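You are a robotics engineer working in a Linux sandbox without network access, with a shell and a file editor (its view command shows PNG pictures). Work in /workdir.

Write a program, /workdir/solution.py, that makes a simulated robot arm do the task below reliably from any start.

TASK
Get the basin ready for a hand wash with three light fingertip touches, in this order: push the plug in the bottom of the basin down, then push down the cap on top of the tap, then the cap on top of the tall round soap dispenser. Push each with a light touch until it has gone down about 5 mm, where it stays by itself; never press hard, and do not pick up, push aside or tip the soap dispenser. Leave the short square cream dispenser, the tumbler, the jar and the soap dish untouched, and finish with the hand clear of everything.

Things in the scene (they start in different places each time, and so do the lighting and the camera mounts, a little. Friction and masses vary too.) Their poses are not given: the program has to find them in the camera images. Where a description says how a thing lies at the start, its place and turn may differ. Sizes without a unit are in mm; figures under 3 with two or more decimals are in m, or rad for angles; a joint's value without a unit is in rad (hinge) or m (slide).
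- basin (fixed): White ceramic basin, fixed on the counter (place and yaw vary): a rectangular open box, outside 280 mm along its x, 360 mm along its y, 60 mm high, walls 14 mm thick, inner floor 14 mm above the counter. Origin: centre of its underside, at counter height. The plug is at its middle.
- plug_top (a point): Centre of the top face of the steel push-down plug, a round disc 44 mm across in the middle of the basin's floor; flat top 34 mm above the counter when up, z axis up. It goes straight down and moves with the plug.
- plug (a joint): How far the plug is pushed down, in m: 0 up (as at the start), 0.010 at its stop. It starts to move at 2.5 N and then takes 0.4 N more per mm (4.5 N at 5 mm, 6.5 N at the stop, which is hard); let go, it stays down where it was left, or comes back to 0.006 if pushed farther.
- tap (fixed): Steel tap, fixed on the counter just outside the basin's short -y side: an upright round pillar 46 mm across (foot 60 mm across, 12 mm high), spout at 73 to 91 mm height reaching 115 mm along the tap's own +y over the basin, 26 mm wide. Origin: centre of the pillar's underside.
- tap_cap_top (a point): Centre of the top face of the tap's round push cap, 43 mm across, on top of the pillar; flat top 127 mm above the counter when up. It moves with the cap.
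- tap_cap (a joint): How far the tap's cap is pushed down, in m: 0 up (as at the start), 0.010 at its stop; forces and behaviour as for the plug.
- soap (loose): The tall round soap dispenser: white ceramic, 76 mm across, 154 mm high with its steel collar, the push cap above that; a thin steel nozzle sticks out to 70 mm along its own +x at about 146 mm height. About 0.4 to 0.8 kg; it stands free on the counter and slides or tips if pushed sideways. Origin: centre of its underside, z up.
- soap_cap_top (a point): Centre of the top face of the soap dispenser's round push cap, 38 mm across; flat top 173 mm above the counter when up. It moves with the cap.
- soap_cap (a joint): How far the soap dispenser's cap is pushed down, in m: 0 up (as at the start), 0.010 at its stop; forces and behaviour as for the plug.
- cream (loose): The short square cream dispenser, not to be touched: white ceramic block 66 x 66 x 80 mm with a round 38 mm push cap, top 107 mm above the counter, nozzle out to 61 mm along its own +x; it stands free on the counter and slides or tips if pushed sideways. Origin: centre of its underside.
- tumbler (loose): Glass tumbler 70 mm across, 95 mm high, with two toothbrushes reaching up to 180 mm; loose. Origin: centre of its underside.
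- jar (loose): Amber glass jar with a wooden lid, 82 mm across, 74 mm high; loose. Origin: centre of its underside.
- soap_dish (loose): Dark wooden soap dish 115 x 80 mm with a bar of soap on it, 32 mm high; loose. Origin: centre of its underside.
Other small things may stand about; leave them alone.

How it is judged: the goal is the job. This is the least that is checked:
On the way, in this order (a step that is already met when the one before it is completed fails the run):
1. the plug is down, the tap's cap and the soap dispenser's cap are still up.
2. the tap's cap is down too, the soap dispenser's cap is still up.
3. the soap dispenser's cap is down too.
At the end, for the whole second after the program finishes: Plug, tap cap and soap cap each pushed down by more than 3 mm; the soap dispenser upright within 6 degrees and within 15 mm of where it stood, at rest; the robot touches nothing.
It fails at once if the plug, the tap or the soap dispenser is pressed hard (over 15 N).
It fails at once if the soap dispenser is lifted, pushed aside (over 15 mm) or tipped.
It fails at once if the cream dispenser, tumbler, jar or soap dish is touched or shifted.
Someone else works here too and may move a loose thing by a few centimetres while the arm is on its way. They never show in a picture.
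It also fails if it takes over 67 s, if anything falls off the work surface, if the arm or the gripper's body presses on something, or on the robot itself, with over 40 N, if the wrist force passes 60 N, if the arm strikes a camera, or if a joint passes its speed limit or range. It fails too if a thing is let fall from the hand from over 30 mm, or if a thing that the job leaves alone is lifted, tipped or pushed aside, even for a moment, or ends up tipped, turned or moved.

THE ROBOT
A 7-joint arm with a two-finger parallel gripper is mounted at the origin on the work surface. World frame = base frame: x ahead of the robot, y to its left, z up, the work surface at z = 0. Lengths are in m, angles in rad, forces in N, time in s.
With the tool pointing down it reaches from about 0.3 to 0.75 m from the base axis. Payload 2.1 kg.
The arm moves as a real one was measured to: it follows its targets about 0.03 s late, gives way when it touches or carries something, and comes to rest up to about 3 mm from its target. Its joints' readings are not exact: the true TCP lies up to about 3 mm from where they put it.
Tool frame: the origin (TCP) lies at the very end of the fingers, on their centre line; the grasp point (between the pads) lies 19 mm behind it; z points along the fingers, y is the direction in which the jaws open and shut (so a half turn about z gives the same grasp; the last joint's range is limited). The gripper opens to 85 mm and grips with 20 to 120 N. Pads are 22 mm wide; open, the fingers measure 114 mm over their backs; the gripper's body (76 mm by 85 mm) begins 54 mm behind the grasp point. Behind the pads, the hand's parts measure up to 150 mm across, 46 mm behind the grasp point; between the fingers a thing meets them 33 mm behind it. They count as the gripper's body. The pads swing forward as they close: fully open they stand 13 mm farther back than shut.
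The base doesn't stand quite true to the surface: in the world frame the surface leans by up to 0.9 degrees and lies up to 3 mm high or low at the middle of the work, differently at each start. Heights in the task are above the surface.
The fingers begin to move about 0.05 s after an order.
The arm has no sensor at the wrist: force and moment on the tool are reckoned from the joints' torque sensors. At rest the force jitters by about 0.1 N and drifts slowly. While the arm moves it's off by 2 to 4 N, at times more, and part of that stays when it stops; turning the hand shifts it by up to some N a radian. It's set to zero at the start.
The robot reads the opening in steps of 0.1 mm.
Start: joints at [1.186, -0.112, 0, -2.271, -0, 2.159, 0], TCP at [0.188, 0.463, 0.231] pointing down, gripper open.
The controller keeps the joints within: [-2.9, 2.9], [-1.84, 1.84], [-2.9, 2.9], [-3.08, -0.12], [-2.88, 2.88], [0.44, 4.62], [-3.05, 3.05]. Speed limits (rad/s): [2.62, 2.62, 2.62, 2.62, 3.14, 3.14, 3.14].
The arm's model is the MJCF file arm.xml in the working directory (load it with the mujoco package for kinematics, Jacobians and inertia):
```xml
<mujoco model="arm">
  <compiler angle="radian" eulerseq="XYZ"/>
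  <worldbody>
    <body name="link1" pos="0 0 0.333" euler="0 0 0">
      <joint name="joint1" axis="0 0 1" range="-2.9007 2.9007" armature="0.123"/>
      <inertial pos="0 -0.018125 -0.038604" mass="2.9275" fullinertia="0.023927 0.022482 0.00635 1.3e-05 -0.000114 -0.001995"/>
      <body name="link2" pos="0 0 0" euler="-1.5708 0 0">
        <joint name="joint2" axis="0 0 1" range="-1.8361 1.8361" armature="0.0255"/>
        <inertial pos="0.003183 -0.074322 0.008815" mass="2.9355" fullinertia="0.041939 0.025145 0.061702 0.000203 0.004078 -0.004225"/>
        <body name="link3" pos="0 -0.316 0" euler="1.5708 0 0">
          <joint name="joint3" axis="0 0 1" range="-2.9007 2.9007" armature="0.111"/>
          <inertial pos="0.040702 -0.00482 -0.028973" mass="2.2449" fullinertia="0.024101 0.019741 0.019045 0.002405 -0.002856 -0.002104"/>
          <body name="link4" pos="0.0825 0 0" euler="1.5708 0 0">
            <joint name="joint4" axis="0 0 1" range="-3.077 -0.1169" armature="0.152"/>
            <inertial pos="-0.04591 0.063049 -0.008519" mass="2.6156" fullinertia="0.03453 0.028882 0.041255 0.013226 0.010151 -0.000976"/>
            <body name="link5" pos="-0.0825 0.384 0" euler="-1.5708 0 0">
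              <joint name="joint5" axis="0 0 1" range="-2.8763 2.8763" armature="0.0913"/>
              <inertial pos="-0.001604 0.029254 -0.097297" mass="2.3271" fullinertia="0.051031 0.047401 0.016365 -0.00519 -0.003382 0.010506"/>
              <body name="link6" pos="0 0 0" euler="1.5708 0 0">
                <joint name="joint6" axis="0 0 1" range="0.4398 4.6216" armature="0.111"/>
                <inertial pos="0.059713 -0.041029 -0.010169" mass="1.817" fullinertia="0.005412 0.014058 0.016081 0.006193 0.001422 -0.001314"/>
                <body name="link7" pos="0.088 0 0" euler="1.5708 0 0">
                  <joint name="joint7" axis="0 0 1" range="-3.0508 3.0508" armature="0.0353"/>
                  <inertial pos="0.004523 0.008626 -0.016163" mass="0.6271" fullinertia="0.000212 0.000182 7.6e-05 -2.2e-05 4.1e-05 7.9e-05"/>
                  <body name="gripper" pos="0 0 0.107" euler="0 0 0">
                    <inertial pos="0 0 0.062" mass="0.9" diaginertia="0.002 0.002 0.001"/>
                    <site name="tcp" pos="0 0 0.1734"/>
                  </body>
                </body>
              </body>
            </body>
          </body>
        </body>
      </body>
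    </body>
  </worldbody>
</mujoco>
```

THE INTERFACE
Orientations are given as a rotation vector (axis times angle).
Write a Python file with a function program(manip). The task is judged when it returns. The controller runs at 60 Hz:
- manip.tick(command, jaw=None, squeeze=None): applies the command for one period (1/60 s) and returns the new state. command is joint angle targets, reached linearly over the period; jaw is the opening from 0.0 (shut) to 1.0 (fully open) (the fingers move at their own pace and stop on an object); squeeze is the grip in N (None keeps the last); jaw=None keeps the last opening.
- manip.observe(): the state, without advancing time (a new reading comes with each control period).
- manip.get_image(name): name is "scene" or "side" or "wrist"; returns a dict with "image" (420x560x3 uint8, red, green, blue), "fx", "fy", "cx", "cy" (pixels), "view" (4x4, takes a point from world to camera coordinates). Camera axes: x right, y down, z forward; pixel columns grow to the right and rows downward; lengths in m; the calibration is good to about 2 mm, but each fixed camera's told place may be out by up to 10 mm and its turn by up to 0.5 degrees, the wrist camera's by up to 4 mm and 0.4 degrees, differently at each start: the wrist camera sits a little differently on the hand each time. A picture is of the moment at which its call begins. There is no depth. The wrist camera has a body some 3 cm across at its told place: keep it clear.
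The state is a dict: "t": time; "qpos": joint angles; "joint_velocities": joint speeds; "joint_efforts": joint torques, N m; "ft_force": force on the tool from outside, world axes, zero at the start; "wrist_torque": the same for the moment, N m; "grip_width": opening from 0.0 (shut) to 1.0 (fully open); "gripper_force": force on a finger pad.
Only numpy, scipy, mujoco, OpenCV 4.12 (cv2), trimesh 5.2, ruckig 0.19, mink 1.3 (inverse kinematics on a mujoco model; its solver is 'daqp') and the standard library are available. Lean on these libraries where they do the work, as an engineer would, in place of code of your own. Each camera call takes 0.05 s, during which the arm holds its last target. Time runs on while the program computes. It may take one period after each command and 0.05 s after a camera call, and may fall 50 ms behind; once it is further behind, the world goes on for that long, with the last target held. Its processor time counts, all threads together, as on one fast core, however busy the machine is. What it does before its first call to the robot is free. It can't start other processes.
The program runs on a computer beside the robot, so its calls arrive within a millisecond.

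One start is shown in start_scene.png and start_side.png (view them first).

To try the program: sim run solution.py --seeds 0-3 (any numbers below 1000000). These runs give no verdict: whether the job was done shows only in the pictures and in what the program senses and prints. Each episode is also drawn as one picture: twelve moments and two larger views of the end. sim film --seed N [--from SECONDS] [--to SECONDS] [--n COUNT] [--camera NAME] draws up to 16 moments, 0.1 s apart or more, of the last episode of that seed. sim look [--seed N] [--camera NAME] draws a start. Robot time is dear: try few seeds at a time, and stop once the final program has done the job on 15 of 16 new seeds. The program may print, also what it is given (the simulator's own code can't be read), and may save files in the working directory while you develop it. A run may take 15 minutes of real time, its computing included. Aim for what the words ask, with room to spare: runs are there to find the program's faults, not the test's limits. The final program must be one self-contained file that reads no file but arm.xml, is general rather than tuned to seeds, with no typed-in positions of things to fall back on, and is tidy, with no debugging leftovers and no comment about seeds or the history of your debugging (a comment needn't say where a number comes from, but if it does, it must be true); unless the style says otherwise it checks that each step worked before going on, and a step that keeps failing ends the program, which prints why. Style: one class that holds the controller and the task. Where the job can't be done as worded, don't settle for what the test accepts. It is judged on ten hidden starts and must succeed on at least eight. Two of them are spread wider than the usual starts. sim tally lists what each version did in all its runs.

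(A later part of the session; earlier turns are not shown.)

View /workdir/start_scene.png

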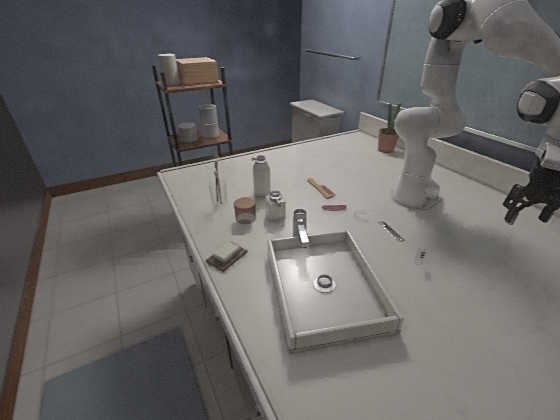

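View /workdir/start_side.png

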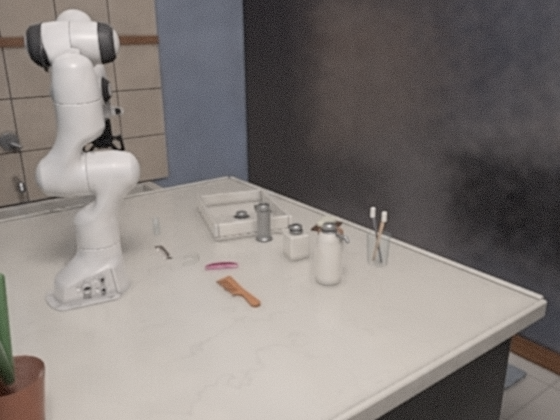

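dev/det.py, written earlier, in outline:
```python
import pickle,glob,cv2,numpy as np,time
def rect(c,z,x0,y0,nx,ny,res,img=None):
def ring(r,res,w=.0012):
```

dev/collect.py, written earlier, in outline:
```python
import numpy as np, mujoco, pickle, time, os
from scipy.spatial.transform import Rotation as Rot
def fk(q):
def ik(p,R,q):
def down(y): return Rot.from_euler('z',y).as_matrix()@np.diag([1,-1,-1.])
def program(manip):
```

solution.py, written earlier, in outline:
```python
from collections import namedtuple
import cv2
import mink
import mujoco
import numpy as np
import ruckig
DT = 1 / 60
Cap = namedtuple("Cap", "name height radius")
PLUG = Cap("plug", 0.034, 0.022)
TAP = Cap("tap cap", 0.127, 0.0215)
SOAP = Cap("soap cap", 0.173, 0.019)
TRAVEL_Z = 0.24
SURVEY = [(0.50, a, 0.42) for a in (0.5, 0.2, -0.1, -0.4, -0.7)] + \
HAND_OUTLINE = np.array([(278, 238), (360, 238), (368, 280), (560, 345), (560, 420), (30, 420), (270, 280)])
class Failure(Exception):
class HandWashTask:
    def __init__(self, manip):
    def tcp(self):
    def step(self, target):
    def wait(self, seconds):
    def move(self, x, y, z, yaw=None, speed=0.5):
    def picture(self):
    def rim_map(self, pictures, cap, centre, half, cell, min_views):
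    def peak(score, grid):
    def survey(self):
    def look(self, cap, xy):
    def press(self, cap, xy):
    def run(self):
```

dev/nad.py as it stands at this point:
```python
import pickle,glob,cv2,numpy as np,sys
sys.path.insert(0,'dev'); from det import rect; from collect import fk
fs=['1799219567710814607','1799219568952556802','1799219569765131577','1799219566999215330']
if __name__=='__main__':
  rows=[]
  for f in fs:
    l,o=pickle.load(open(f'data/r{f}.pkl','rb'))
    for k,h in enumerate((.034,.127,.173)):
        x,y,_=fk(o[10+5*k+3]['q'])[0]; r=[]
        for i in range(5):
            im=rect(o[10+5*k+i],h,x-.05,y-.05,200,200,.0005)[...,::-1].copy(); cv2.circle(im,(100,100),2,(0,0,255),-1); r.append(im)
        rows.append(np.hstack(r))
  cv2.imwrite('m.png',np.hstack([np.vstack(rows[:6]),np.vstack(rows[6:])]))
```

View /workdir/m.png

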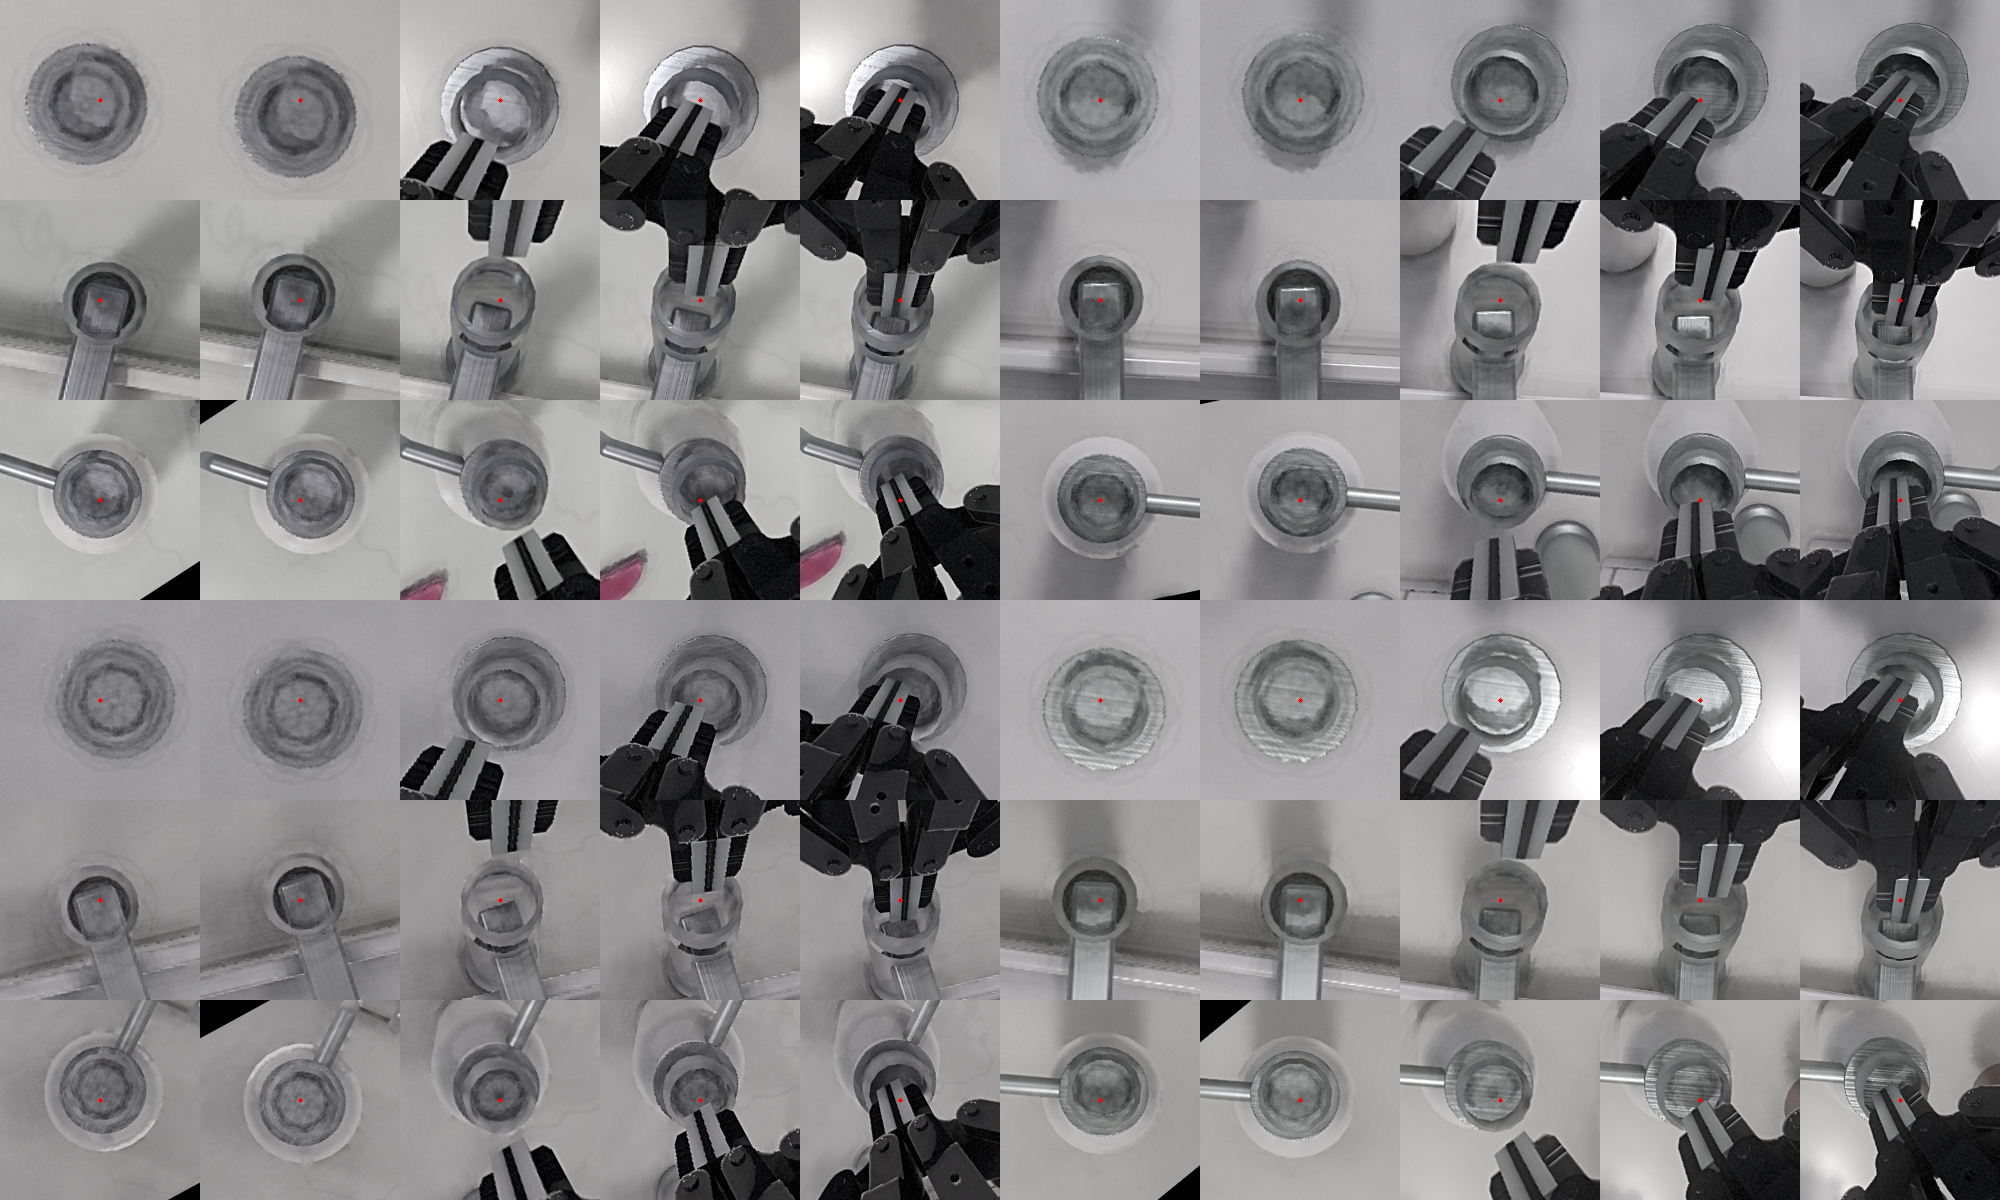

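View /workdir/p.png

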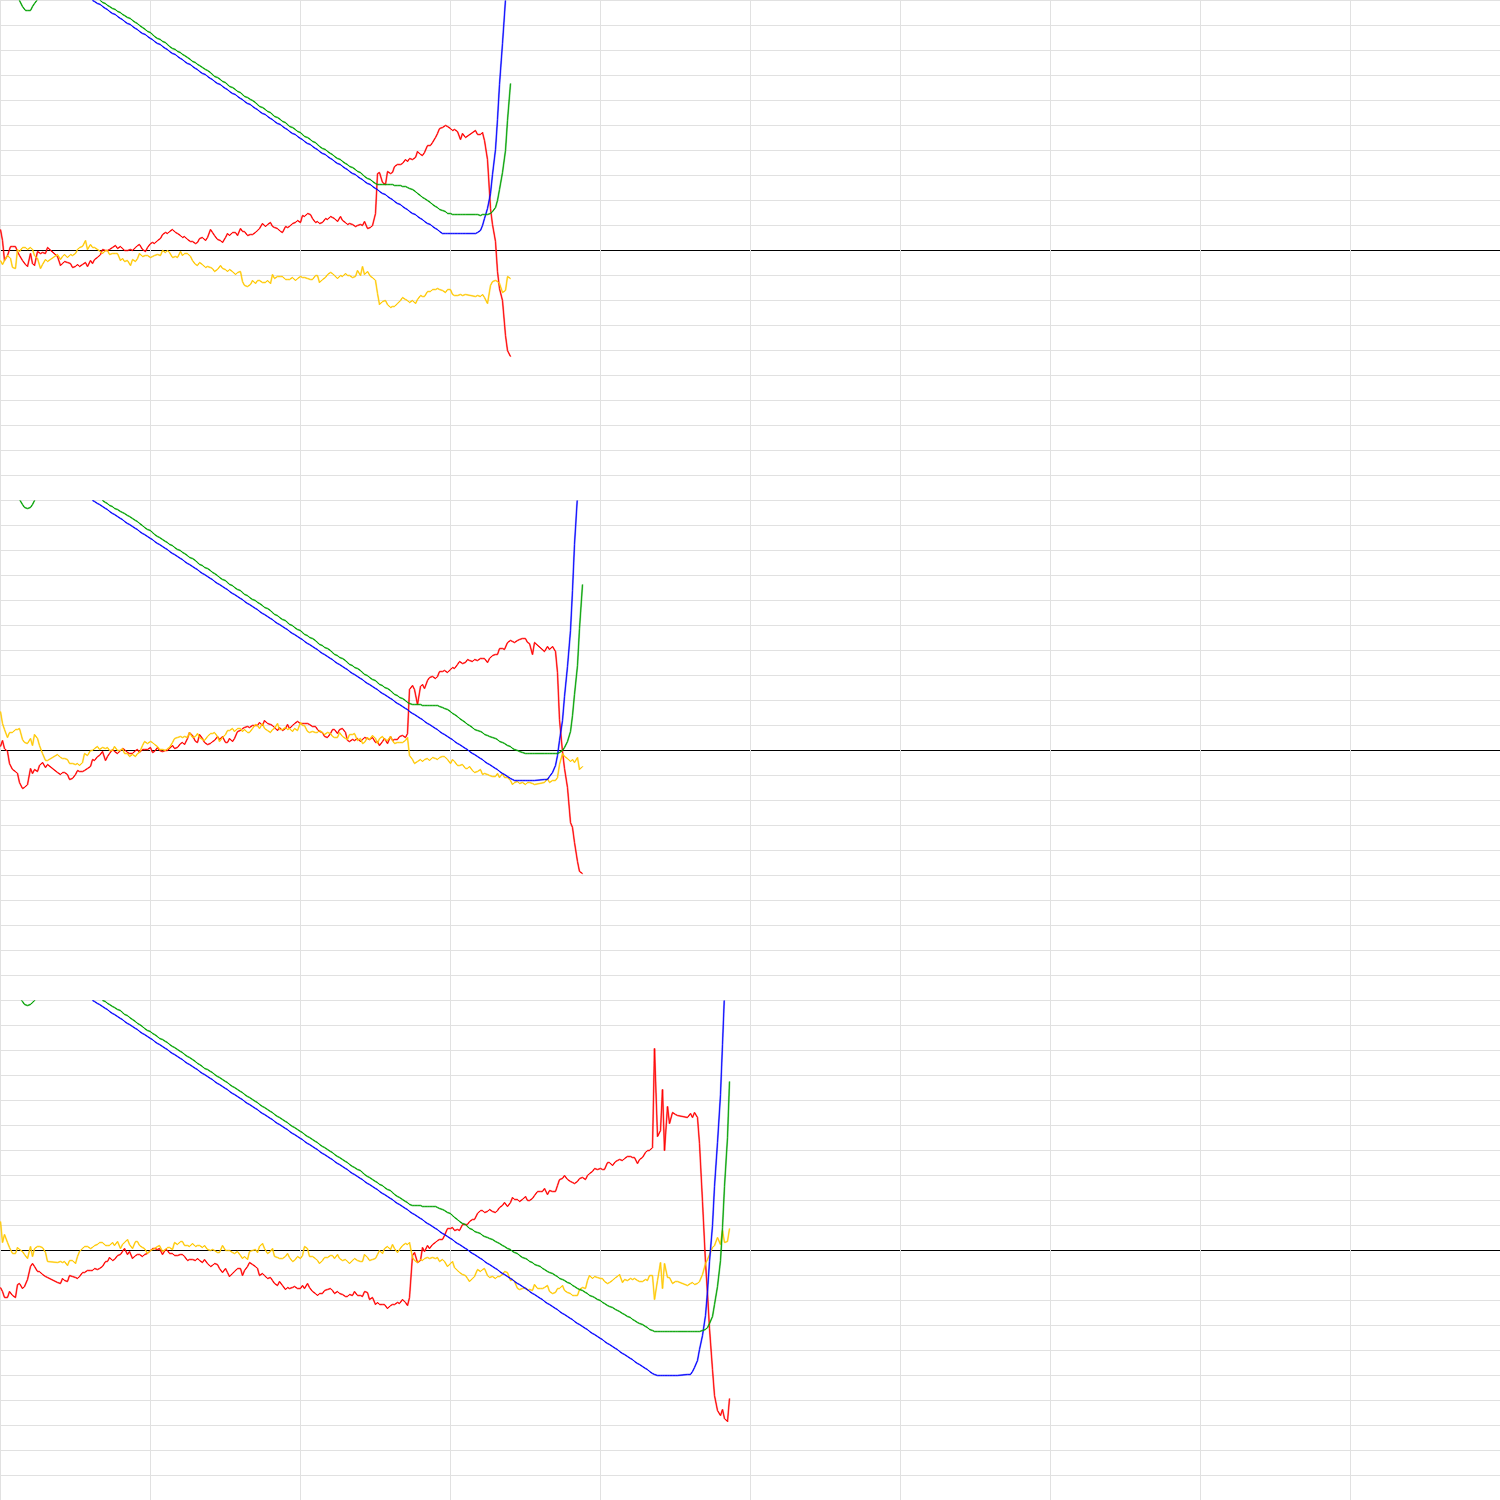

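```bash
cd /workdir; cat > dev/prof.py <<'E'
import pickle,cv2,numpy as np,sys
sys.path.insert(0,'dev'); from det import *; from collect import fk; from nad import fs
np.set_printoptions(precision=2,suppress=True,linewidth=200)
res=.0008; Rs=np.arange(.012,.042,.001); out=[]
for k,h in enumerate((.034,.127,.173)):
    Hs=np.arange(h+.01,h-.06,-.002); acc=np.zeros((len(Hs),len(Rs))); acc2=acc.copy()
    for f in fs:
        l,o=pickle.load(open(f'data/r{f}.pkl','rb')); x,y,_=fk(o[10+5*k+3]['q'])[0]; cs=[]
        for i in range(2):
            S=np.array([score(o[10+5*k+i],h,r,(x-.064,y-.064,161,161),res)[0] for r in Rs[2:22]])
            s=(np.maximum(S,0)**2).mean(0); _,v,_,p=cv2.minMaxLoc(s); cs.append(np.array([x,y])-.064+np.array(p)*res); print(k,'%.2f'%v**.5,S[:,p[1],p[0]])
        yaw=fk(o[10+5*k+1]['q'])[1][:2,:2]; print('   err',yaw.T@(cs[1]-cs[0])/2*1000,(np.mean(cs,0)-[x,y])*1000)
        c=cs[1]
        for a,z in enumerate(Hs):
            for b,r in enumerate(Rs):
                for i in (2,3):
                    s,v=score(o[10+5*k+i],z,r,(c[0]-.048,c[1]-.048,121,121),res); acc[a,b]+=s[60,60]/max(v[60,60],.5)/8
    im=cv2.resize(np.uint8(np.clip(acc*400,0,255)),None,fx=18,fy=18,interpolation=0); im=cv2.applyColorMap(im,cv2.COLORMAP_JET)
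    for a in range(0,len(Hs),2): cv2.putText(im,'%d'%round(Hs[a]*1000),(0,a*18+13),0,.4,(255,255,255))
    for b in range(2,len(Rs),2): cv2.putText(im,'%d'%round(Rs[b]*1000),(b*18,12),0,.4,(255,255,255))
    out.append(im[:630])
cv2.imwrite('p.png',np.hstack(out))
rows=[]
for f in fs[1:3]:
    l,o=pickle.load(open(f'data/r{f}.pkl','rb')); rows+=[np.hstack([o[i]['image'][:320,:,::-1] for i in I]) for I in ((1,2,3),(8,7,6))]
cv2.imwrite('m.png',np.vstack(rows))
E
python dev/prof.py
```

View /workdir/p.png

View /workdir/m.png

```text
0 0.44 [0.51 0.5  0.44 0.46 0.54 0.58 0.56 0.5  0.39 0.29 0.28 0.36 0.41 0.38 0.35 0.44 0.55 0.53 0.36 0.19]
0 0.44 [0.55 0.5  0.41 0.42 0.5  0.53 0.49 0.43 0.37 0.3  0.28 0.33 0.38 0.38 0.37 0.48 0.61 0.58 0.38 0.18]
   err [2.25 3.03] [-4.4  4.8]
0 0.39 [0.58 0.5  0.43 0.47 0.5  0.44 0.36 0.34 0.33 0.32 0.35 0.41 0.44 0.38 0.34 0.38 0.41 0.33 0.2  0.12]
0 0.39 [0.6  0.52 0.44 0.44 0.45 0.41 0.35 0.32 0.32 0.31 0.33 0.41 0.45 0.4  0.36 0.39 0.41 0.33 0.21 0.13]
   err [ 3.19 -2.41] [4.  2.4]
0 0.40 [0.49 0.45 0.38 0.41 0.5  0.55 0.53 0.49 0.43 0.35 0.31 0.32 0.33 0.32 0.32 0.37 0.43 0.41 0.3  0.19]
0 0.40 [0.46 0.45 0.42 0.46 0.52 0.52 0.49 0.47 0.44 0.36 0.31 0.34 0.39 0.35 0.29 0.33 0.41 0.4  0.28 0.15]
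   err [-1.62  0.51] [-0.4 -2. ]
0 0.37 [0.44 0.45 0.36 0.31 0.32 0.37 0.46 0.55 0.53 0.39 0.27 0.28 0.33 0.33 0.31 0.33 0.37 0.37 0.29 0.18]
0 0.40 [0.48 0.47 0.38 0.33 0.4  0.52 0.58 0.56 0.48 0.37 0.33 0.34 0.35 0.33 0.32 0.35 0.38 0.35 0.26 0.16]
   err [-1.19 -3.18] [0.  1.6]
1 0.39 [ 0.62  0.63  0.64  0.63  0.59  0.54  0.54  0.53  0.39  0.18  0.04 -0.   -0.01 -0.01 -0.01 -0.   -0.02 -0.04 -0.04 -0.03]
1 0.40 [ 0.62  0.68  0.7   0.66  0.59  0.55  0.55  0.53  0.39  0.17  0.02 -0.02 -0.02 -0.02 -0.01  0.   -0.   -0.03 -0.04 -0.05]
   err [1.92 2.85] [-0.4 -0.4]
1 0.32 [ 0.56  0.61  0.62  0.56  0.47  0.39  0.32  0.24  0.18  0.15  0.1   0.06  0.03  0.02  0.02  0.02  0.01  0.   -0.01 -0.03]
1 0.35 [ 0.61  0.67  0.69  0.59  0.48  0.43  0.41  0.35  0.26  0.17  0.11  0.07  0.04  0.03  0.02  0.03  0.04  0.03  0.01 -0.01]
   err [ 3.03 -1.58] [1.2 1.6]
1 0.37 [ 0.51  0.56  0.63  0.63  0.53  0.45  0.5   0.57  0.5   0.29  0.11  0.05  0.05  0.05  0.04  0.04  0.03  0.01 -0.01 -0.03]
1 0.36 [ 0.48  0.56  0.62  0.57  0.46  0.4   0.47  0.56  0.5   0.3   0.12  0.05  0.06  0.07  0.06  0.05  0.03  0.   -0.03 -0.05]
   err [-0.82  0.36] [-0.4 -0. ]
1 0.37 [ 0.65  0.67  0.68  0.62  0.5   0.4   0.4   0.45  0.38  0.2   0.04 -0.04 -0.06 -0.06 -0.05 -0.05 -0.05 -0.06 -0.06 -0.06]
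1 0.37 [ 0.6   0.66  0.73  0.69  0.54  0.41  0.36  0.33  0.29  0.22  0.13  0.04 -0.03 -0.06 -0.07 -0.07 -0.06 -0.05 -0.05 -0.06]
   err [-1.2 -1.6] [-0.8  1.2]
2 0.35 [ 0.41  0.45  0.46  0.47  0.46  0.43  0.44  0.52  0.59  0.49  0.28  0.15  0.14  0.17  0.16  0.14  0.12  0.07  0.   -0.04]
2 0.36 [ 0.41  0.45  0.47  0.49  0.49  0.48  0.5   0.55  0.56  0.47  0.31  0.18  0.13  0.11  0.12  0.14  0.14  0.11  0.05 -0.01]
   err [1.97 3.01] [ 2.8 -3.2]
2 0.37 [0.49 0.49 0.45 0.4  0.38 0.38 0.44 0.54 0.55 0.41 0.25 0.22 0.27 0.31 0.33 0.34 0.29 0.19 0.09 0.02]
2 0.37 [0.47 0.46 0.43 0.41 0.4  0.41 0.46 0.55 0.55 0.39 0.22 0.19 0.25 0.31 0.35 0.37 0.34 0.21 0.09 0.02]
   err [ 2.81 -1.53] [ 0.8 -1.6]
2 0.36 [0.32 0.43 0.51 0.52 0.48 0.46 0.44 0.41 0.4  0.4  0.42 0.44 0.42 0.32 0.17 0.07 0.02 0.01 0.01 0.03]
2 0.34 [ 0.35  0.43  0.45  0.44  0.43  0.43  0.45  0.44  0.42  0.41  0.41  0.4   0.33  0.24  0.16  0.09  0.04  0.01  0.   -0.  ]
   err [-1.96  0.42] [-0.8  0.4]
2 0.34 [0.44 0.47 0.47 0.45 0.41 0.38 0.39 0.42 0.42 0.42 0.41 0.37 0.28 0.19 0.13 0.07 0.03 0.01 0.03 0.03]
2 0.35 [0.42 0.46 0.49 0.5  0.48 0.46 0.46 0.46 0.45 0.4  0.34 0.29 0.23 0.16 0.12 0.09 0.07 0.08 0.08 0.05]
   err [-0.34 -2.31] [ 0.4 -5.2]
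```

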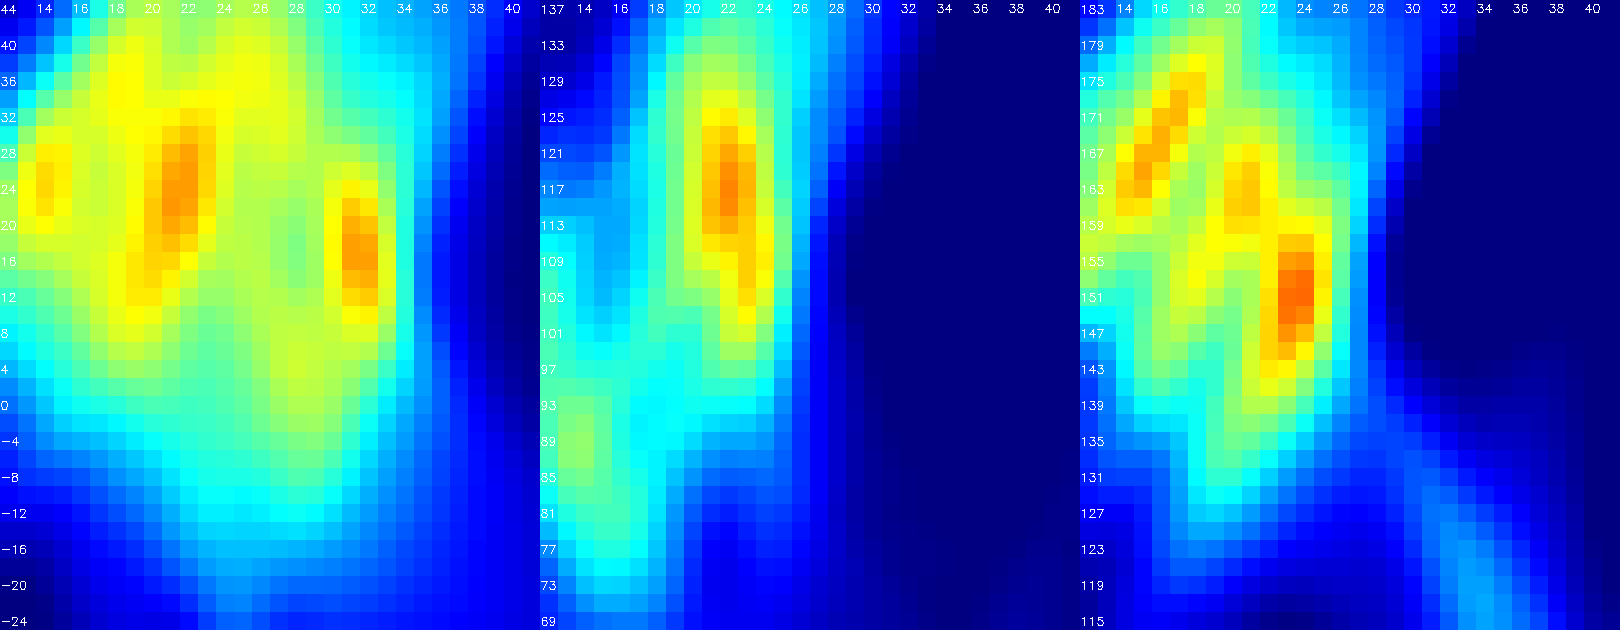

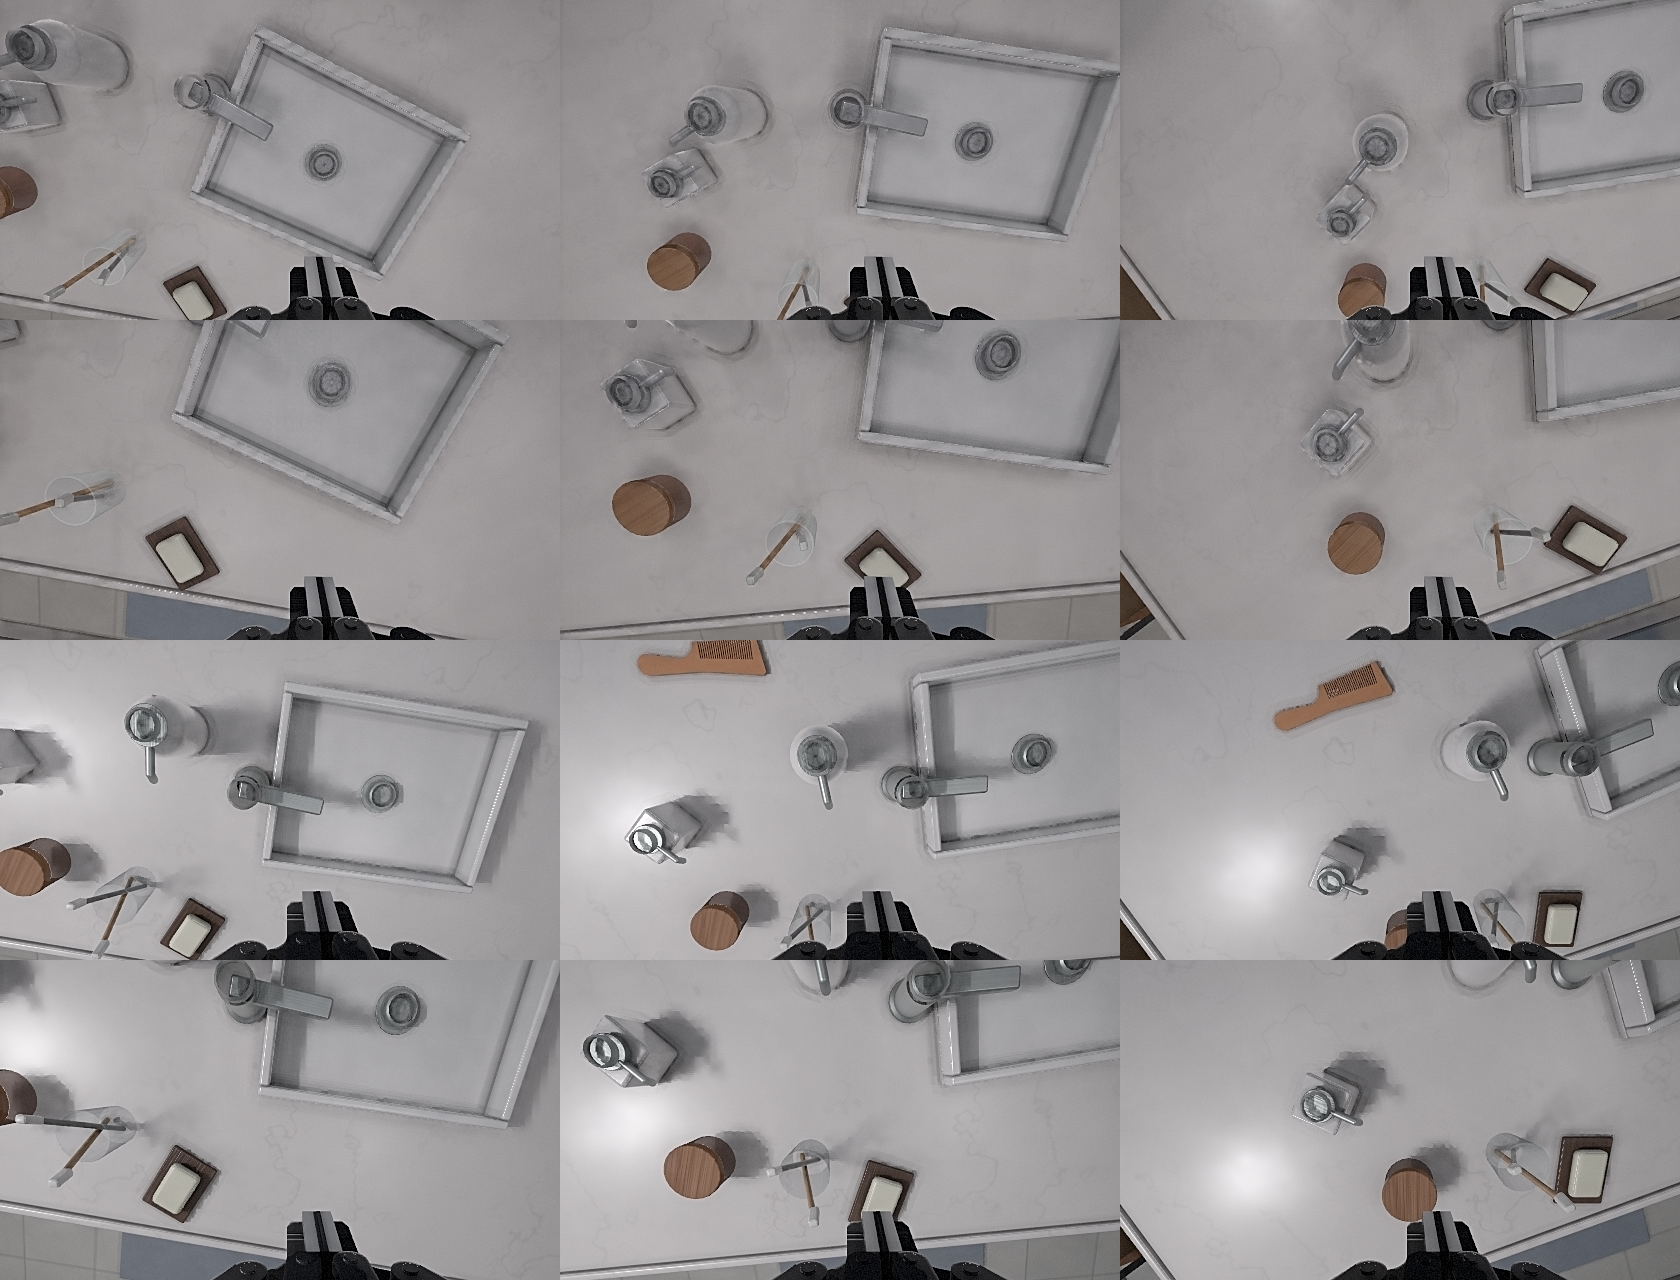

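```bash
cd /workdir; cat > solution.py <<'E'
"""Get the basin ready for a hand wash: push down the plug, the tap's cap and the soap dispenser's cap.

The three are found in wrist-camera pictures by their round rims, whose heights and radii are known.
Each is then centred from straight above and pushed with the shut fingertips: the hand creeps down
until it feels the top, and goes on until the joint readings show the wanted travel.
"""
from collections import namedtuple

import cv2
import mink
import mujoco
import numpy as np
import ruckig

DT = 1 / 60
TIME_LIMIT = 67.0
ATTEMPTS = 3
ATTEMPT_TIME = 8.0          # s that must be left to begin an attempt

# top: height of the face to push; rims: (height, radius) of the circles that show from above.
Button = namedtuple("Button", "name top rims")
PLUG = Button("plug", 0.034, ((0.034, 0.021), (0.024, 0.0145), (0.016, 0.0315)))
TAP = Button("tap cap", 0.127, ((0.127, 0.0215), (0.117, 0.022), (0.107, 0.023), (0.125, 0.017)))
SOAP = Button("soap cap", 0.173, ((0.173, 0.018), (0.163, 0.015), (0.152, 0.0235)))
TAP_TO_PLUG = (0.195, 0.24)  # the tap stands just outside the basin's short side

# Looking. The survey's poses are (distance from the base axis, bearing, height) of the TCP.
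SURVEY = ([(0.48, bearing, 0.42) for bearing in (0.5, 0.2, -0.1, -0.4, -0.7)]
          + [(0.64, bearing, 0.39) for bearing in (-0.7, -0.4, -0.1, 0.2, 0.5)])
REACH = (0.28, 0.78)
HAND_OUTLINE = np.array([(278, 238), (360, 238), (368, 280), (560, 345), (560, 420), (30, 420), (270, 280)])
EDGE_CONTRAST = 0.02        # step of log brightness per map cell that counts as half an edge
RIM_WIDTH = 0.0012
MIN_MATCH = 0.3             # rim score needed in a close look
CENTRED = 0.012             # how near to straight above a button the camera must be
IN_PLACE = 0.009            # how far a button may seem from under the fingertips

# Pushing.
TRAVEL_Z = 0.24             # clear of the tallest things on the counter
CHECK_HEIGHT = 0.06         # above a button, where the camera sees all of it past the fingers
HEIGHT_DOUBT = 0.016        # how far a top may lie from its nominal height
CREEP_START = 0.022
CREEP_SPEED = 0.008
DEPTH = 0.0052
MIN_DEPTH = 0.0045
TOUCH_FORCE = 1.0
MAX_FORCE = 8.0


class Failure(Exception):
    """A step did not work."""


class HandWashTask:
    """Controller and task. The hand always points down, so a pose is (x, y, z, yaw)."""

    def __init__(self, manip):
        self.manip = manip
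        self.model = mujoco.MjModel.from_xml_path("arm.xml")
        self.data = mujoco.MjData(self.model)
        self.ik = mink.Configuration(self.model)
        self.tcp_task = mink.FrameTask("tcp", "site", position_cost=1.0, orientation_cost=0.5)
        self.elbow_task = mink.PostureTask(self.model, cost=[0, 0, 0.02, 0, 0, 0, 0])
        self.elbow_task.set_target(np.zeros(7))
        self.limits = [mink.ConfigurationLimit(self.model, min_distance_from_limits=0.05),
                       mink.VelocityLimit(self.model, {f"joint{i}": 1.1 for i in range(1, 8)})]
        self.unmasked = np.zeros((420, 560), np.uint8)
        self.unmasked[2:-2, 2:-2] = 1
        cv2.fillPoly(self.unmasked, [HAND_OUTLINE], 0)
        self.places = {}                 # button -> (x, y)
        self.tops = {}                   # button -> height at which it was first felt
        self.mount_error = np.zeros(3)   # the camera's true place less its told one, tool frame
        self.calibrated = False

        self.state = manip.observe()
        self.ik.update(np.array(self.state["qpos"]))
        position, axes = self.tcp()
        self.target = np.append(position, np.arctan2(axes[1, 0], axes[0, 0]))
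        self.camera_offset = axes.T @ (np.linalg.inv(manip.get_image("wrist")["view"])[:3, 3] - position)

    # ---------------------------------------------------------------- motion

    def tcp(self):
        """Position and axes of the TCP by the joint readings."""
        self.data.qpos[:] = self.state["qpos"]
        mujoco.mj_kinematics(self.model, self.data)
        site = self.data.site("tcp")
        return site.xpos.copy(), site.xmat.reshape(3, 3).copy()

    @staticmethod
    def pointing_down(yaw):
        return mink.SO3.from_z_radians(yaw) @ mink.SO3.from_x_radians(np.pi)

    def step(self, pose):
        """Command a pose for one period, with the fingers shut."""
        self.target = np.array(pose)
        self.tcp_task.set_target(
            mink.SE3.from_rotation_and_translation(self.pointing_down(pose[3]), self.target[:3]))
        for _ in range(2):
            velocity = mink.solve_ik(self.ik, [self.tcp_task, self.elbow_task], DT, "daqp", 1e-6,
                                     limits=self.limits)
            self.ik.integrate_inplace(velocity, DT)
        self.state = self.manip.tick(self.ik.q, jaw=0.0)

    def wait(self, seconds):
        for _ in range(round(seconds / DT)):
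            self.step(self.target)

    def move(self, xy, z, yaw=None, speed=0.5):
        """Go to a pose in a straight line."""
        plan = ruckig.InputParameter(4)
        plan.current_position = self.target.tolist()
        plan.target_position = [*xy, z, self.target[3] if yaw is None else yaw]
        plan.max_velocity = [speed, speed, speed, 1.8]
        plan.max_acceleration = [3 * speed] * 3 + [4.0]
        plan.max_jerk = [24 * speed] * 3 + [30.0]
        plan.synchronization = ruckig.Synchronization.Phase
        path = ruckig.Trajectory(4)
        ruckig.Ruckig(4).calculate(plan, path)
        for t in np.arange(DT, path.duration + DT, DT):
            self.step(path.at_time(min(t, path.duration))[0])

    def rise(self):
        """Go straight up to the travel height, if below it."""
        self.move(self.target[:2], max(self.target[2], TRAVEL_Z), speed=0.35)

    # ---------------------------------------------------------------- vision

    def picture(self):
        """Log brightness of a wrist picture taken at rest, and its projection matrix."""
        self.wait(0.15)
        shot = self.manip.get_image("wrist")
        lens = np.array([[shot["fx"], 0, shot["cx"]], [0, shot["fy"], shot["cy"]], [0, 0, 1]])
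        view = np.array(shot["view"])[:3]
        view[:, 3] -= view[:, :3] @ self.tcp()[1] @ self.mount_error
        grey = cv2.cvtColor(shot["image"], cv2.COLOR_RGB2GRAY).astype(np.float32)
        return np.log(grey + 10), lens @ view

    def rim_score(self, pictures, height, radius, grid):
        """For each grid point, how well the pictures' edges follow a level circle about it (-1 to 1).

        Steel shows light or dark by what it mirrors, so edges are compared by their doubled
        angle, which is the same for both signs of contrast.
        """
        size = grid.shape[1::-1]
        cell = grid[0, 1, 0] - grid[0, 0, 0]
        plane = np.array([[cell, 0, grid[0, 0, 0]], [0, cell, grid[0, 0, 1]], [0, 0, height], [0, 0, 1]])
        cos2, sin2, seen = np.zeros((3, *grid.shape[:2]), np.float32)
        for image, projection in pictures:
            flat, valid = (cv2.warpPerspective(source, projection @ plane, size,
                                               flags=cv2.INTER_LINEAR | cv2.WARP_INVERSE_MAP)
                           for source in (image, self.unmasked))
            valid = cv2.erode(valid, np.ones((5, 5)))
            flat = cv2.GaussianBlur(flat, (0, 0), 0.8)
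            gx, gy = cv2.Sobel(flat, -1, 1, 0, scale=1 / 8), cv2.Sobel(flat, -1, 0, 1, scale=1 / 8)
            weight = valid / (gx * gx + gy * gy + EDGE_CONTRAST ** 2)
            cos2 += (gx * gx - gy * gy) * weight
            sin2 += 2 * gx * gy * weight
            seen += valid

        n = int((radius + 3 * RIM_WIDTH) / cell) + 1
        v, u = np.mgrid[-n:n + 1, -n:n + 1] * cell
        ring = np.exp(-0.5 * ((np.hypot(u, v) - radius) / RIM_WIDTH) ** 2)
        ring /= ring.sum()
        angle = 2 * np.arctan2(v, u)

        def around(field, kernel):
            return cv2.filter2D(field, -1, kernel, borderType=cv2.BORDER_CONSTANT)

        # A circle seen in few pictures, or only in part, is marked down.
        views = np.maximum(around(seen, ring), 0.6 if len(pictures) == 1 else 2.5)
        return (around(cos2, ring * np.cos(angle)) + around(sin2, ring * np.sin(angle))) / views

    def find(self, button, pictures, centre, half_size, cell, allowed=None):
        """The place within a square at which the button's rims match best, and that match."""
        steps = np.arange(-half_size, half_size, cell)
        grid = np.dstack(np.meshgrid(centre[0] + steps, centre[1] + steps))
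        score = np.mean([self.rim_score(pictures, *rim, grid) for rim in button.rims], axis=0)
        if allowed is not None:
            score[~allowed(grid)] = -1
        best = np.unravel_index(score.argmax(), score.shape)
        return grid[best], float(score[best])

    def find_all(self, pictures):
        """Rough places of the three buttons."""
        def within(grid, centre, near, far):
            distance = np.linalg.norm(grid - centre, axis=2)
            return (near < distance) & (distance < far)

        def reachable(grid):
            return within(grid, (0, 0), *REACH)

        ahead, half_size, cell = (0.5, 0.0), 0.72, 0.0015
        plug, _ = self.find(PLUG, pictures, ahead, half_size, cell, reachable)
        tap, _ = self.find(TAP, pictures, plug, 0.28, cell, lambda grid: within(grid, plug, *TAP_TO_PLUG))
        soap, _ = self.find(SOAP, pictures, ahead, half_size, cell,
                            lambda grid: reachable(grid) & within(grid, tap, 0.06, np.inf)
                            & within(grid, plug, 0.17, np.inf))
        return {PLUG: plug, TAP: tap, SOAP: soap}

    def survey(self):
        """Look the counter over from high up."""
        pictures = []
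        for distance, bearing, z in SURVEY:
            self.move(distance * np.array([np.cos(bearing), np.sin(bearing)]), z, bearing)
            pictures.append(self.picture())
        self.places = self.find_all(pictures)

    def look(self, button):
        """The button's place in a new picture, or None if it is not near its last known one."""
        place, match = self.find(button, [self.picture()], self.places[button], 0.1, 0.0008)
        return place if match >= MIN_MATCH else None

    def centre(self, button, turn):
        """Bring the camera straight above the button, where its height does not affect its place.

        turn is the hand's yaw from the button's bearing.
        """
        yaw = np.arctan2(*self.places[button][::-1]) + turn
        offset = (self.pointing_down(yaw).as_matrix() @ self.camera_offset)[:2]
        for _ in range(ATTEMPTS):
            expected = self.places[button]
            self.move(expected - offset, TRAVEL_Z, yaw)
            place = self.look(button)
            if place is None:
                return False
            self.places[button] = place
            if np.linalg.norm(place - expected) < CENTRED:
                return True
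        return False

    def locate(self, button):
        """Fix the button's place. The first time, a half turn of the hand shows the camera mount's error."""
        if self.calibrated:
            return self.centre(button, np.pi / 2)
        if not self.centre(button, -np.pi / 2):
            return False
        first = self.places[button]
        if not self.centre(button, np.pi / 2):
            return False
        error = (first - self.places[button]) / 2
        if np.linalg.norm(error) > IN_PLACE:
            return False
        self.mount_error = self.tcp()[1].T @ np.append(error, 0)
        self.places[button] = first - error
        self.calibrated = True
        return True

    def check_in_place(self, button):
        """Make sure that the button is under the fingertips."""
        place = self.look(button)
        if place is None:
            raise Failure("it is not to be seen below the fingers")
        if np.linalg.norm(place - self.target[:2]) > IN_PLACE:
            self.places[button] = place
            raise Failure("it is no longer under the fingertips")

    # ---------------------------------------------------------------- pushing

    def creep(self):
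        """Go down slowly for one period; returns the TCP's height and the upward force on it."""
        self.step(self.target - [0, 0, CREEP_SPEED * DT, 0])
        return self.tcp()[0][2], self.state["ft_force"][2]

    def touch(self, button):
        """Creep down onto the button; returns the height of its top and the unloaded force reading.

        The reading drifts by as much as the touch's force, so a touch is a sudden step in the
        force together with a halt of the hand, which lasts until the button begins to give.
        """
        heights, forces = [], []
        while self.target[2] > button.top - HEIGHT_DOUBT:
            height, force = self.creep()
            heights.append(height)
            forces.append(force)
            if len(forces) < 24:
                continue
            unloaded = np.median(forces[-20:-8])
            halted = heights[-6] - height < 0.4 * 5 * CREEP_SPEED * DT
            if halted and np.mean(forces[-5:]) - unloaded > TOUCH_FORCE:
                return height, unloaded
            if np.mean(forces[-3:]) - np.median(forces) > MAX_FORCE:
                raise Failure("the force rose without a clear touch")
        raise Failure("nothing was felt at its height")

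    def push(self, button):
        """Touch the button and push it down; returns how far it went."""
        height, unloaded = self.touch(button)
        top = max(height, self.tops.get(button, height))
        loads = []
        while top - height < DEPTH and self.target[2] > top - 2.5 * DEPTH:
            height, force = self.creep()
            loads.append(force - unloaded)
            if np.mean(loads[-3:]) > MAX_FORCE:
                break
        if loads and np.mean(loads[-5:]) < TOUCH_FORCE:
            raise Failure("the fingertips lost it on the way down")
        self.tops[button] = top
        self.wait(0.15)
        depth = top - self.tcp()[0][2]
        if depth < MIN_DEPTH:
            raise Failure(f"it gave only {depth * 1000:.1f} mm")
        return depth

    def attempt(self, button):
        """Go from the travel height onto the located button and push it; returns how far it went."""
        xy = self.places[button]
        self.move(xy, TRAVEL_Z)
        for height, speed in ((CHECK_HEIGHT, 0.3), (CREEP_START, 0.1)):
            self.move(xy, button.top + height, speed=speed)
            self.check_in_place(button)
        return self.push(button)

    # ---------------------------------------------------------------- task

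    def press(self, button):
        """Push one button down, with further attempts if need be, and lift the hand clear."""
        for attempt in range(1, ATTEMPTS + 1):
            if self.state["t"] > TIME_LIMIT - ATTEMPT_TIME:
                raise Failure(f"no time is left for the {button.name}")
            try:
                if not self.locate(button):
                    self.survey()
                    raise Failure("it was not where it was expected")
                depth = self.attempt(button)
                print(f"{button.name}: pushed down {depth * 1000:.1f} mm")
                return
            except Failure as failure:
                print(f"{button.name}, attempt {attempt}: {failure}")
            finally:
                self.rise()
        raise Failure(f"the {button.name} could not be pushed in {ATTEMPTS} attempts")

    def run(self):
        try:
            self.move(self.target[:2], TRAVEL_Z + 0.04)
            self.survey()
            for button in (PLUG, TAP, SOAP):
                self.press(button)
            print("done")
        except Failure as failure:
            print(f"stopped: {failure}")
        self.wait(0.2)


def program(manip):
    HandWashTask(manip).run()
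E
cat > dev/off.py <<'E'
import pickle,glob,cv2,numpy as np,sys,time
sys.path[:0]=['dev','.']; from collect import fk; from nad import fs
import solution as S
np.set_printoptions(precision=1,suppress=True,linewidth=200)
class M:
    def observe(s): return dict(qpos=np.array([1.186,-.112,0,-2.271,0,2.159,0]),t=0)
    def get_image(s,n): return s.c
    def tick(s,*a,**k): return dict(qpos=s.c['q'],t=0)
m=M(); m.c=dict(view=np.eye(4)); T=S.HandWashTask(m)
def pic(c): m.c=c; return T.picture()
def margins(P):
    t=time.time(); pl=T.find_all(P); dt=time.time()-t; s=''
    for b in pl:
        far=lambda g:(np.linalg.norm(g-pl[b],axis=2)>.04)&(np.linalg.norm(g,axis=2)<.78)&((abs(np.linalg.norm(g-pl[S.PLUG],axis=2)-.2175)<.0225) if b is S.TAP else True)
        s+='%s %s %.2f/%.2f | '%(b.name,pl[b]*1000,T.find(b,P,pl[b],.06,.0015)[1],T.find(b,P,(.5,0),.72,.0015,far)[1])
    print(s,'%.0f'%(np.linalg.norm(pl[S.PLUG]-pl[S.TAP])*1000),'%.1fs'%dt)
if __name__=='__main__':
  for f in sorted(glob.glob('data/[sr]*.pkl')):
    o=pickle.load(open(f,'rb')); o=o[1][:10] if '/r' in f else o[:5]
    margins([pic(c) for c in o])
  for f in fs:
    l,o=pickle.load(open(f'data/r{f}.pkl','rb'))
    for k,b in enumerate((S.PLUG,S.TAP,S.SOAP)):
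        T.mount_error=np.zeros(3); xy=fk(o[10+5*k+3]['q'])[0][:2]
        r=[T.find(b,[pic(o[10+5*k+i])],xy,.1,.0008) for i in range(2)]; e=(r[0][0]-r[1][0])/2; c=r[0][0]-e
        T.mount_error=T.tcp()[1].T@np.append(e,0); print(b.name,'%.2f %.2f'%(r[0][1],r[1][1]),T.mount_error[:2]*1000,end=' ')
        for i in (2,3,4):
            P=[pic(o[10+5*k+i])]; p,s=T.find(b,P,xy,.1,.0008); print((p-c)*1000,'%.2f/%.2f'%(s,T.find(b,P,xy,.1,.0008,lambda g:np.linalg.norm(g-p,axis=2)>.015)[1]),end=' ')
        print()
E
python dev/off.py
```

```text
plug [518. 342.] 0.67/0.29 | tap cap [643. 164.] 0.53/0.08 | soap cap [ 342.5 -282. ] 0.61/0.24 |  218 1.5s
plug [650. 252.] 0.65/0.29 | tap cap [640.  38.] 0.52/0.10 | soap cap [ 414.5 -103.5] 0.54/0.17 |  214 1.6s
plug [468.5 214.5] 0.62/0.29 | tap cap [473.5  -1. ] 0.50/0.11 | soap cap [ 530. -438.] 0.49/0.19 |  216 1.5s
plug [564.5 226.5] 0.63/0.27 | tap cap [601.  14.] 0.48/0.08 | soap cap [ 398.  -262.5] 0.61/0.16 |  216 1.4s
plug [498.5 145.5] 0.62/0.26 | tap cap [428.5 -56.5] 0.41/0.08 | soap cap [ 416. -231.] 0.55/0.19 |  214 1.5s
plug [464. 240.] 0.61/0.31 | tap cap [491.5  24.5] 0.55/0.10 | soap cap [429.5 -93. ] 0.54/0.19 |  217 1.6s
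plug [536. 147.] 0.59/0.25 | tap cap [539.5 -68.5] 0.55/0.13 | soap cap [ 558.5 -445.5] 0.46/0.25 |  216 1.6s
plug [587. 162.] 0.60/0.26 | tap cap [562.  -50.5] 0.49/0.14 | soap cap [ 578.  -247.5] 0.50/0.25 |  214 1.6s
plug [575.  157.5] 0.60/0.25 | tap cap [482.5 -38.5] 0.51/0.14 | soap cap [ 530. -324.] 0.56/0.21 |  217 1.9s
plug [525.5 228. ] 0.62/0.27 | tap cap [557.5  14. ] 0.52/0.08 | soap cap [ 573.5 -327. ] 0.55/0.23 |  216 1.3s
plug [524.  247.5] 0.62/0.27 | tap cap [557.5  30.5] 0.51/0.10 | soap cap [ 432.5 -457.5] 0.45/0.25 |  220 1.4s
plug [650. 282.] 0.62/0.27 | tap cap [658.  62.] 0.55/0.21 | soap cap [ 431. -246.] 0.59/0.24 |  220 1.9s
plug 0.58 0.58 [-1.7 -3.3] [-0.8 -0.4] 0.49/0.21 [ 11.2 -11.6] 0.30/0.26 [ 11.2 -13.2] 0.29/0.18 
tap cap 0.58 0.58 [-2.3 -2.9] [-0.4  0.8] 0.50/0.24 [-0.4  4. ] 0.39/0.27 [99.6 -0.8] 0.34/0.28 
soap cap 0.53 0.54 [-1.8 -2.7] [0. 0.] 0.48/0.34 [0. 0.] 0.48/0.33 [ -1.6 -10.4] 0.43/0.33 
plug 0.51 0.52 [-3.6  2.3] [ 0.8 -2.8] 0.59/0.16 [ 1.6 -2.8] 0.46/0.19 [ 6.4 -9.2] 0.32/0.13 
tap cap 0.40 0.45 [-3.  2.] [-0.8  1.6] 0.47/0.35 [-32.8  91.2] 0.36/0.26 [-29.6  92. ] 0.36/0.23 
soap cap 0.53 0.53 [-2.8  1.5] [0.  0.8] 0.59/0.34 [0.  0.8] 0.39/0.34 [ -5.6 -12. ] 0.34/0.31 
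plug 0.54 0.52 [ 1.5 -1. ] [ 0.  -0.8] 0.61/0.26 [ 0.  -0.8] 0.52/0.18 [ 0.  -1.6] 0.38/0.15 
tap cap 0.63 0.61 [ 1.6 -0.3] [-0.4  0. ] 0.51/0.31 [-1.2  4. ] 0.37/0.35 [30.8 85.6] 0.32/0.30 
soap cap 0.50 0.47 [ 1.2 -0.3] [0. 2.] 0.56/0.35 [0.  2.8] 0.43/0.31 [ -4.8 -10.8] 0.32/0.29 
plug 0.52 0.54 [1.2 3.2] [0.  1.6] 0.55/0.22 [-0.8  2.4] 0.34/0.18 [ 4.  -3.2] 0.21/0.14 
tap cap 0.54 0.52 [0.8 2.4] [0. 0.] 0.51/0.29 [-1.6  3.2] 0.35/0.28 [53.6 90.4] 0.28/0.24 
soap cap 0.50 0.52 [0.3 2.3] [ 0.4 -0.4] 0.49/0.19 [-0.4  0.4] 0.35/0.22 [ -4.4 -11.6] 0.33/0.22
```

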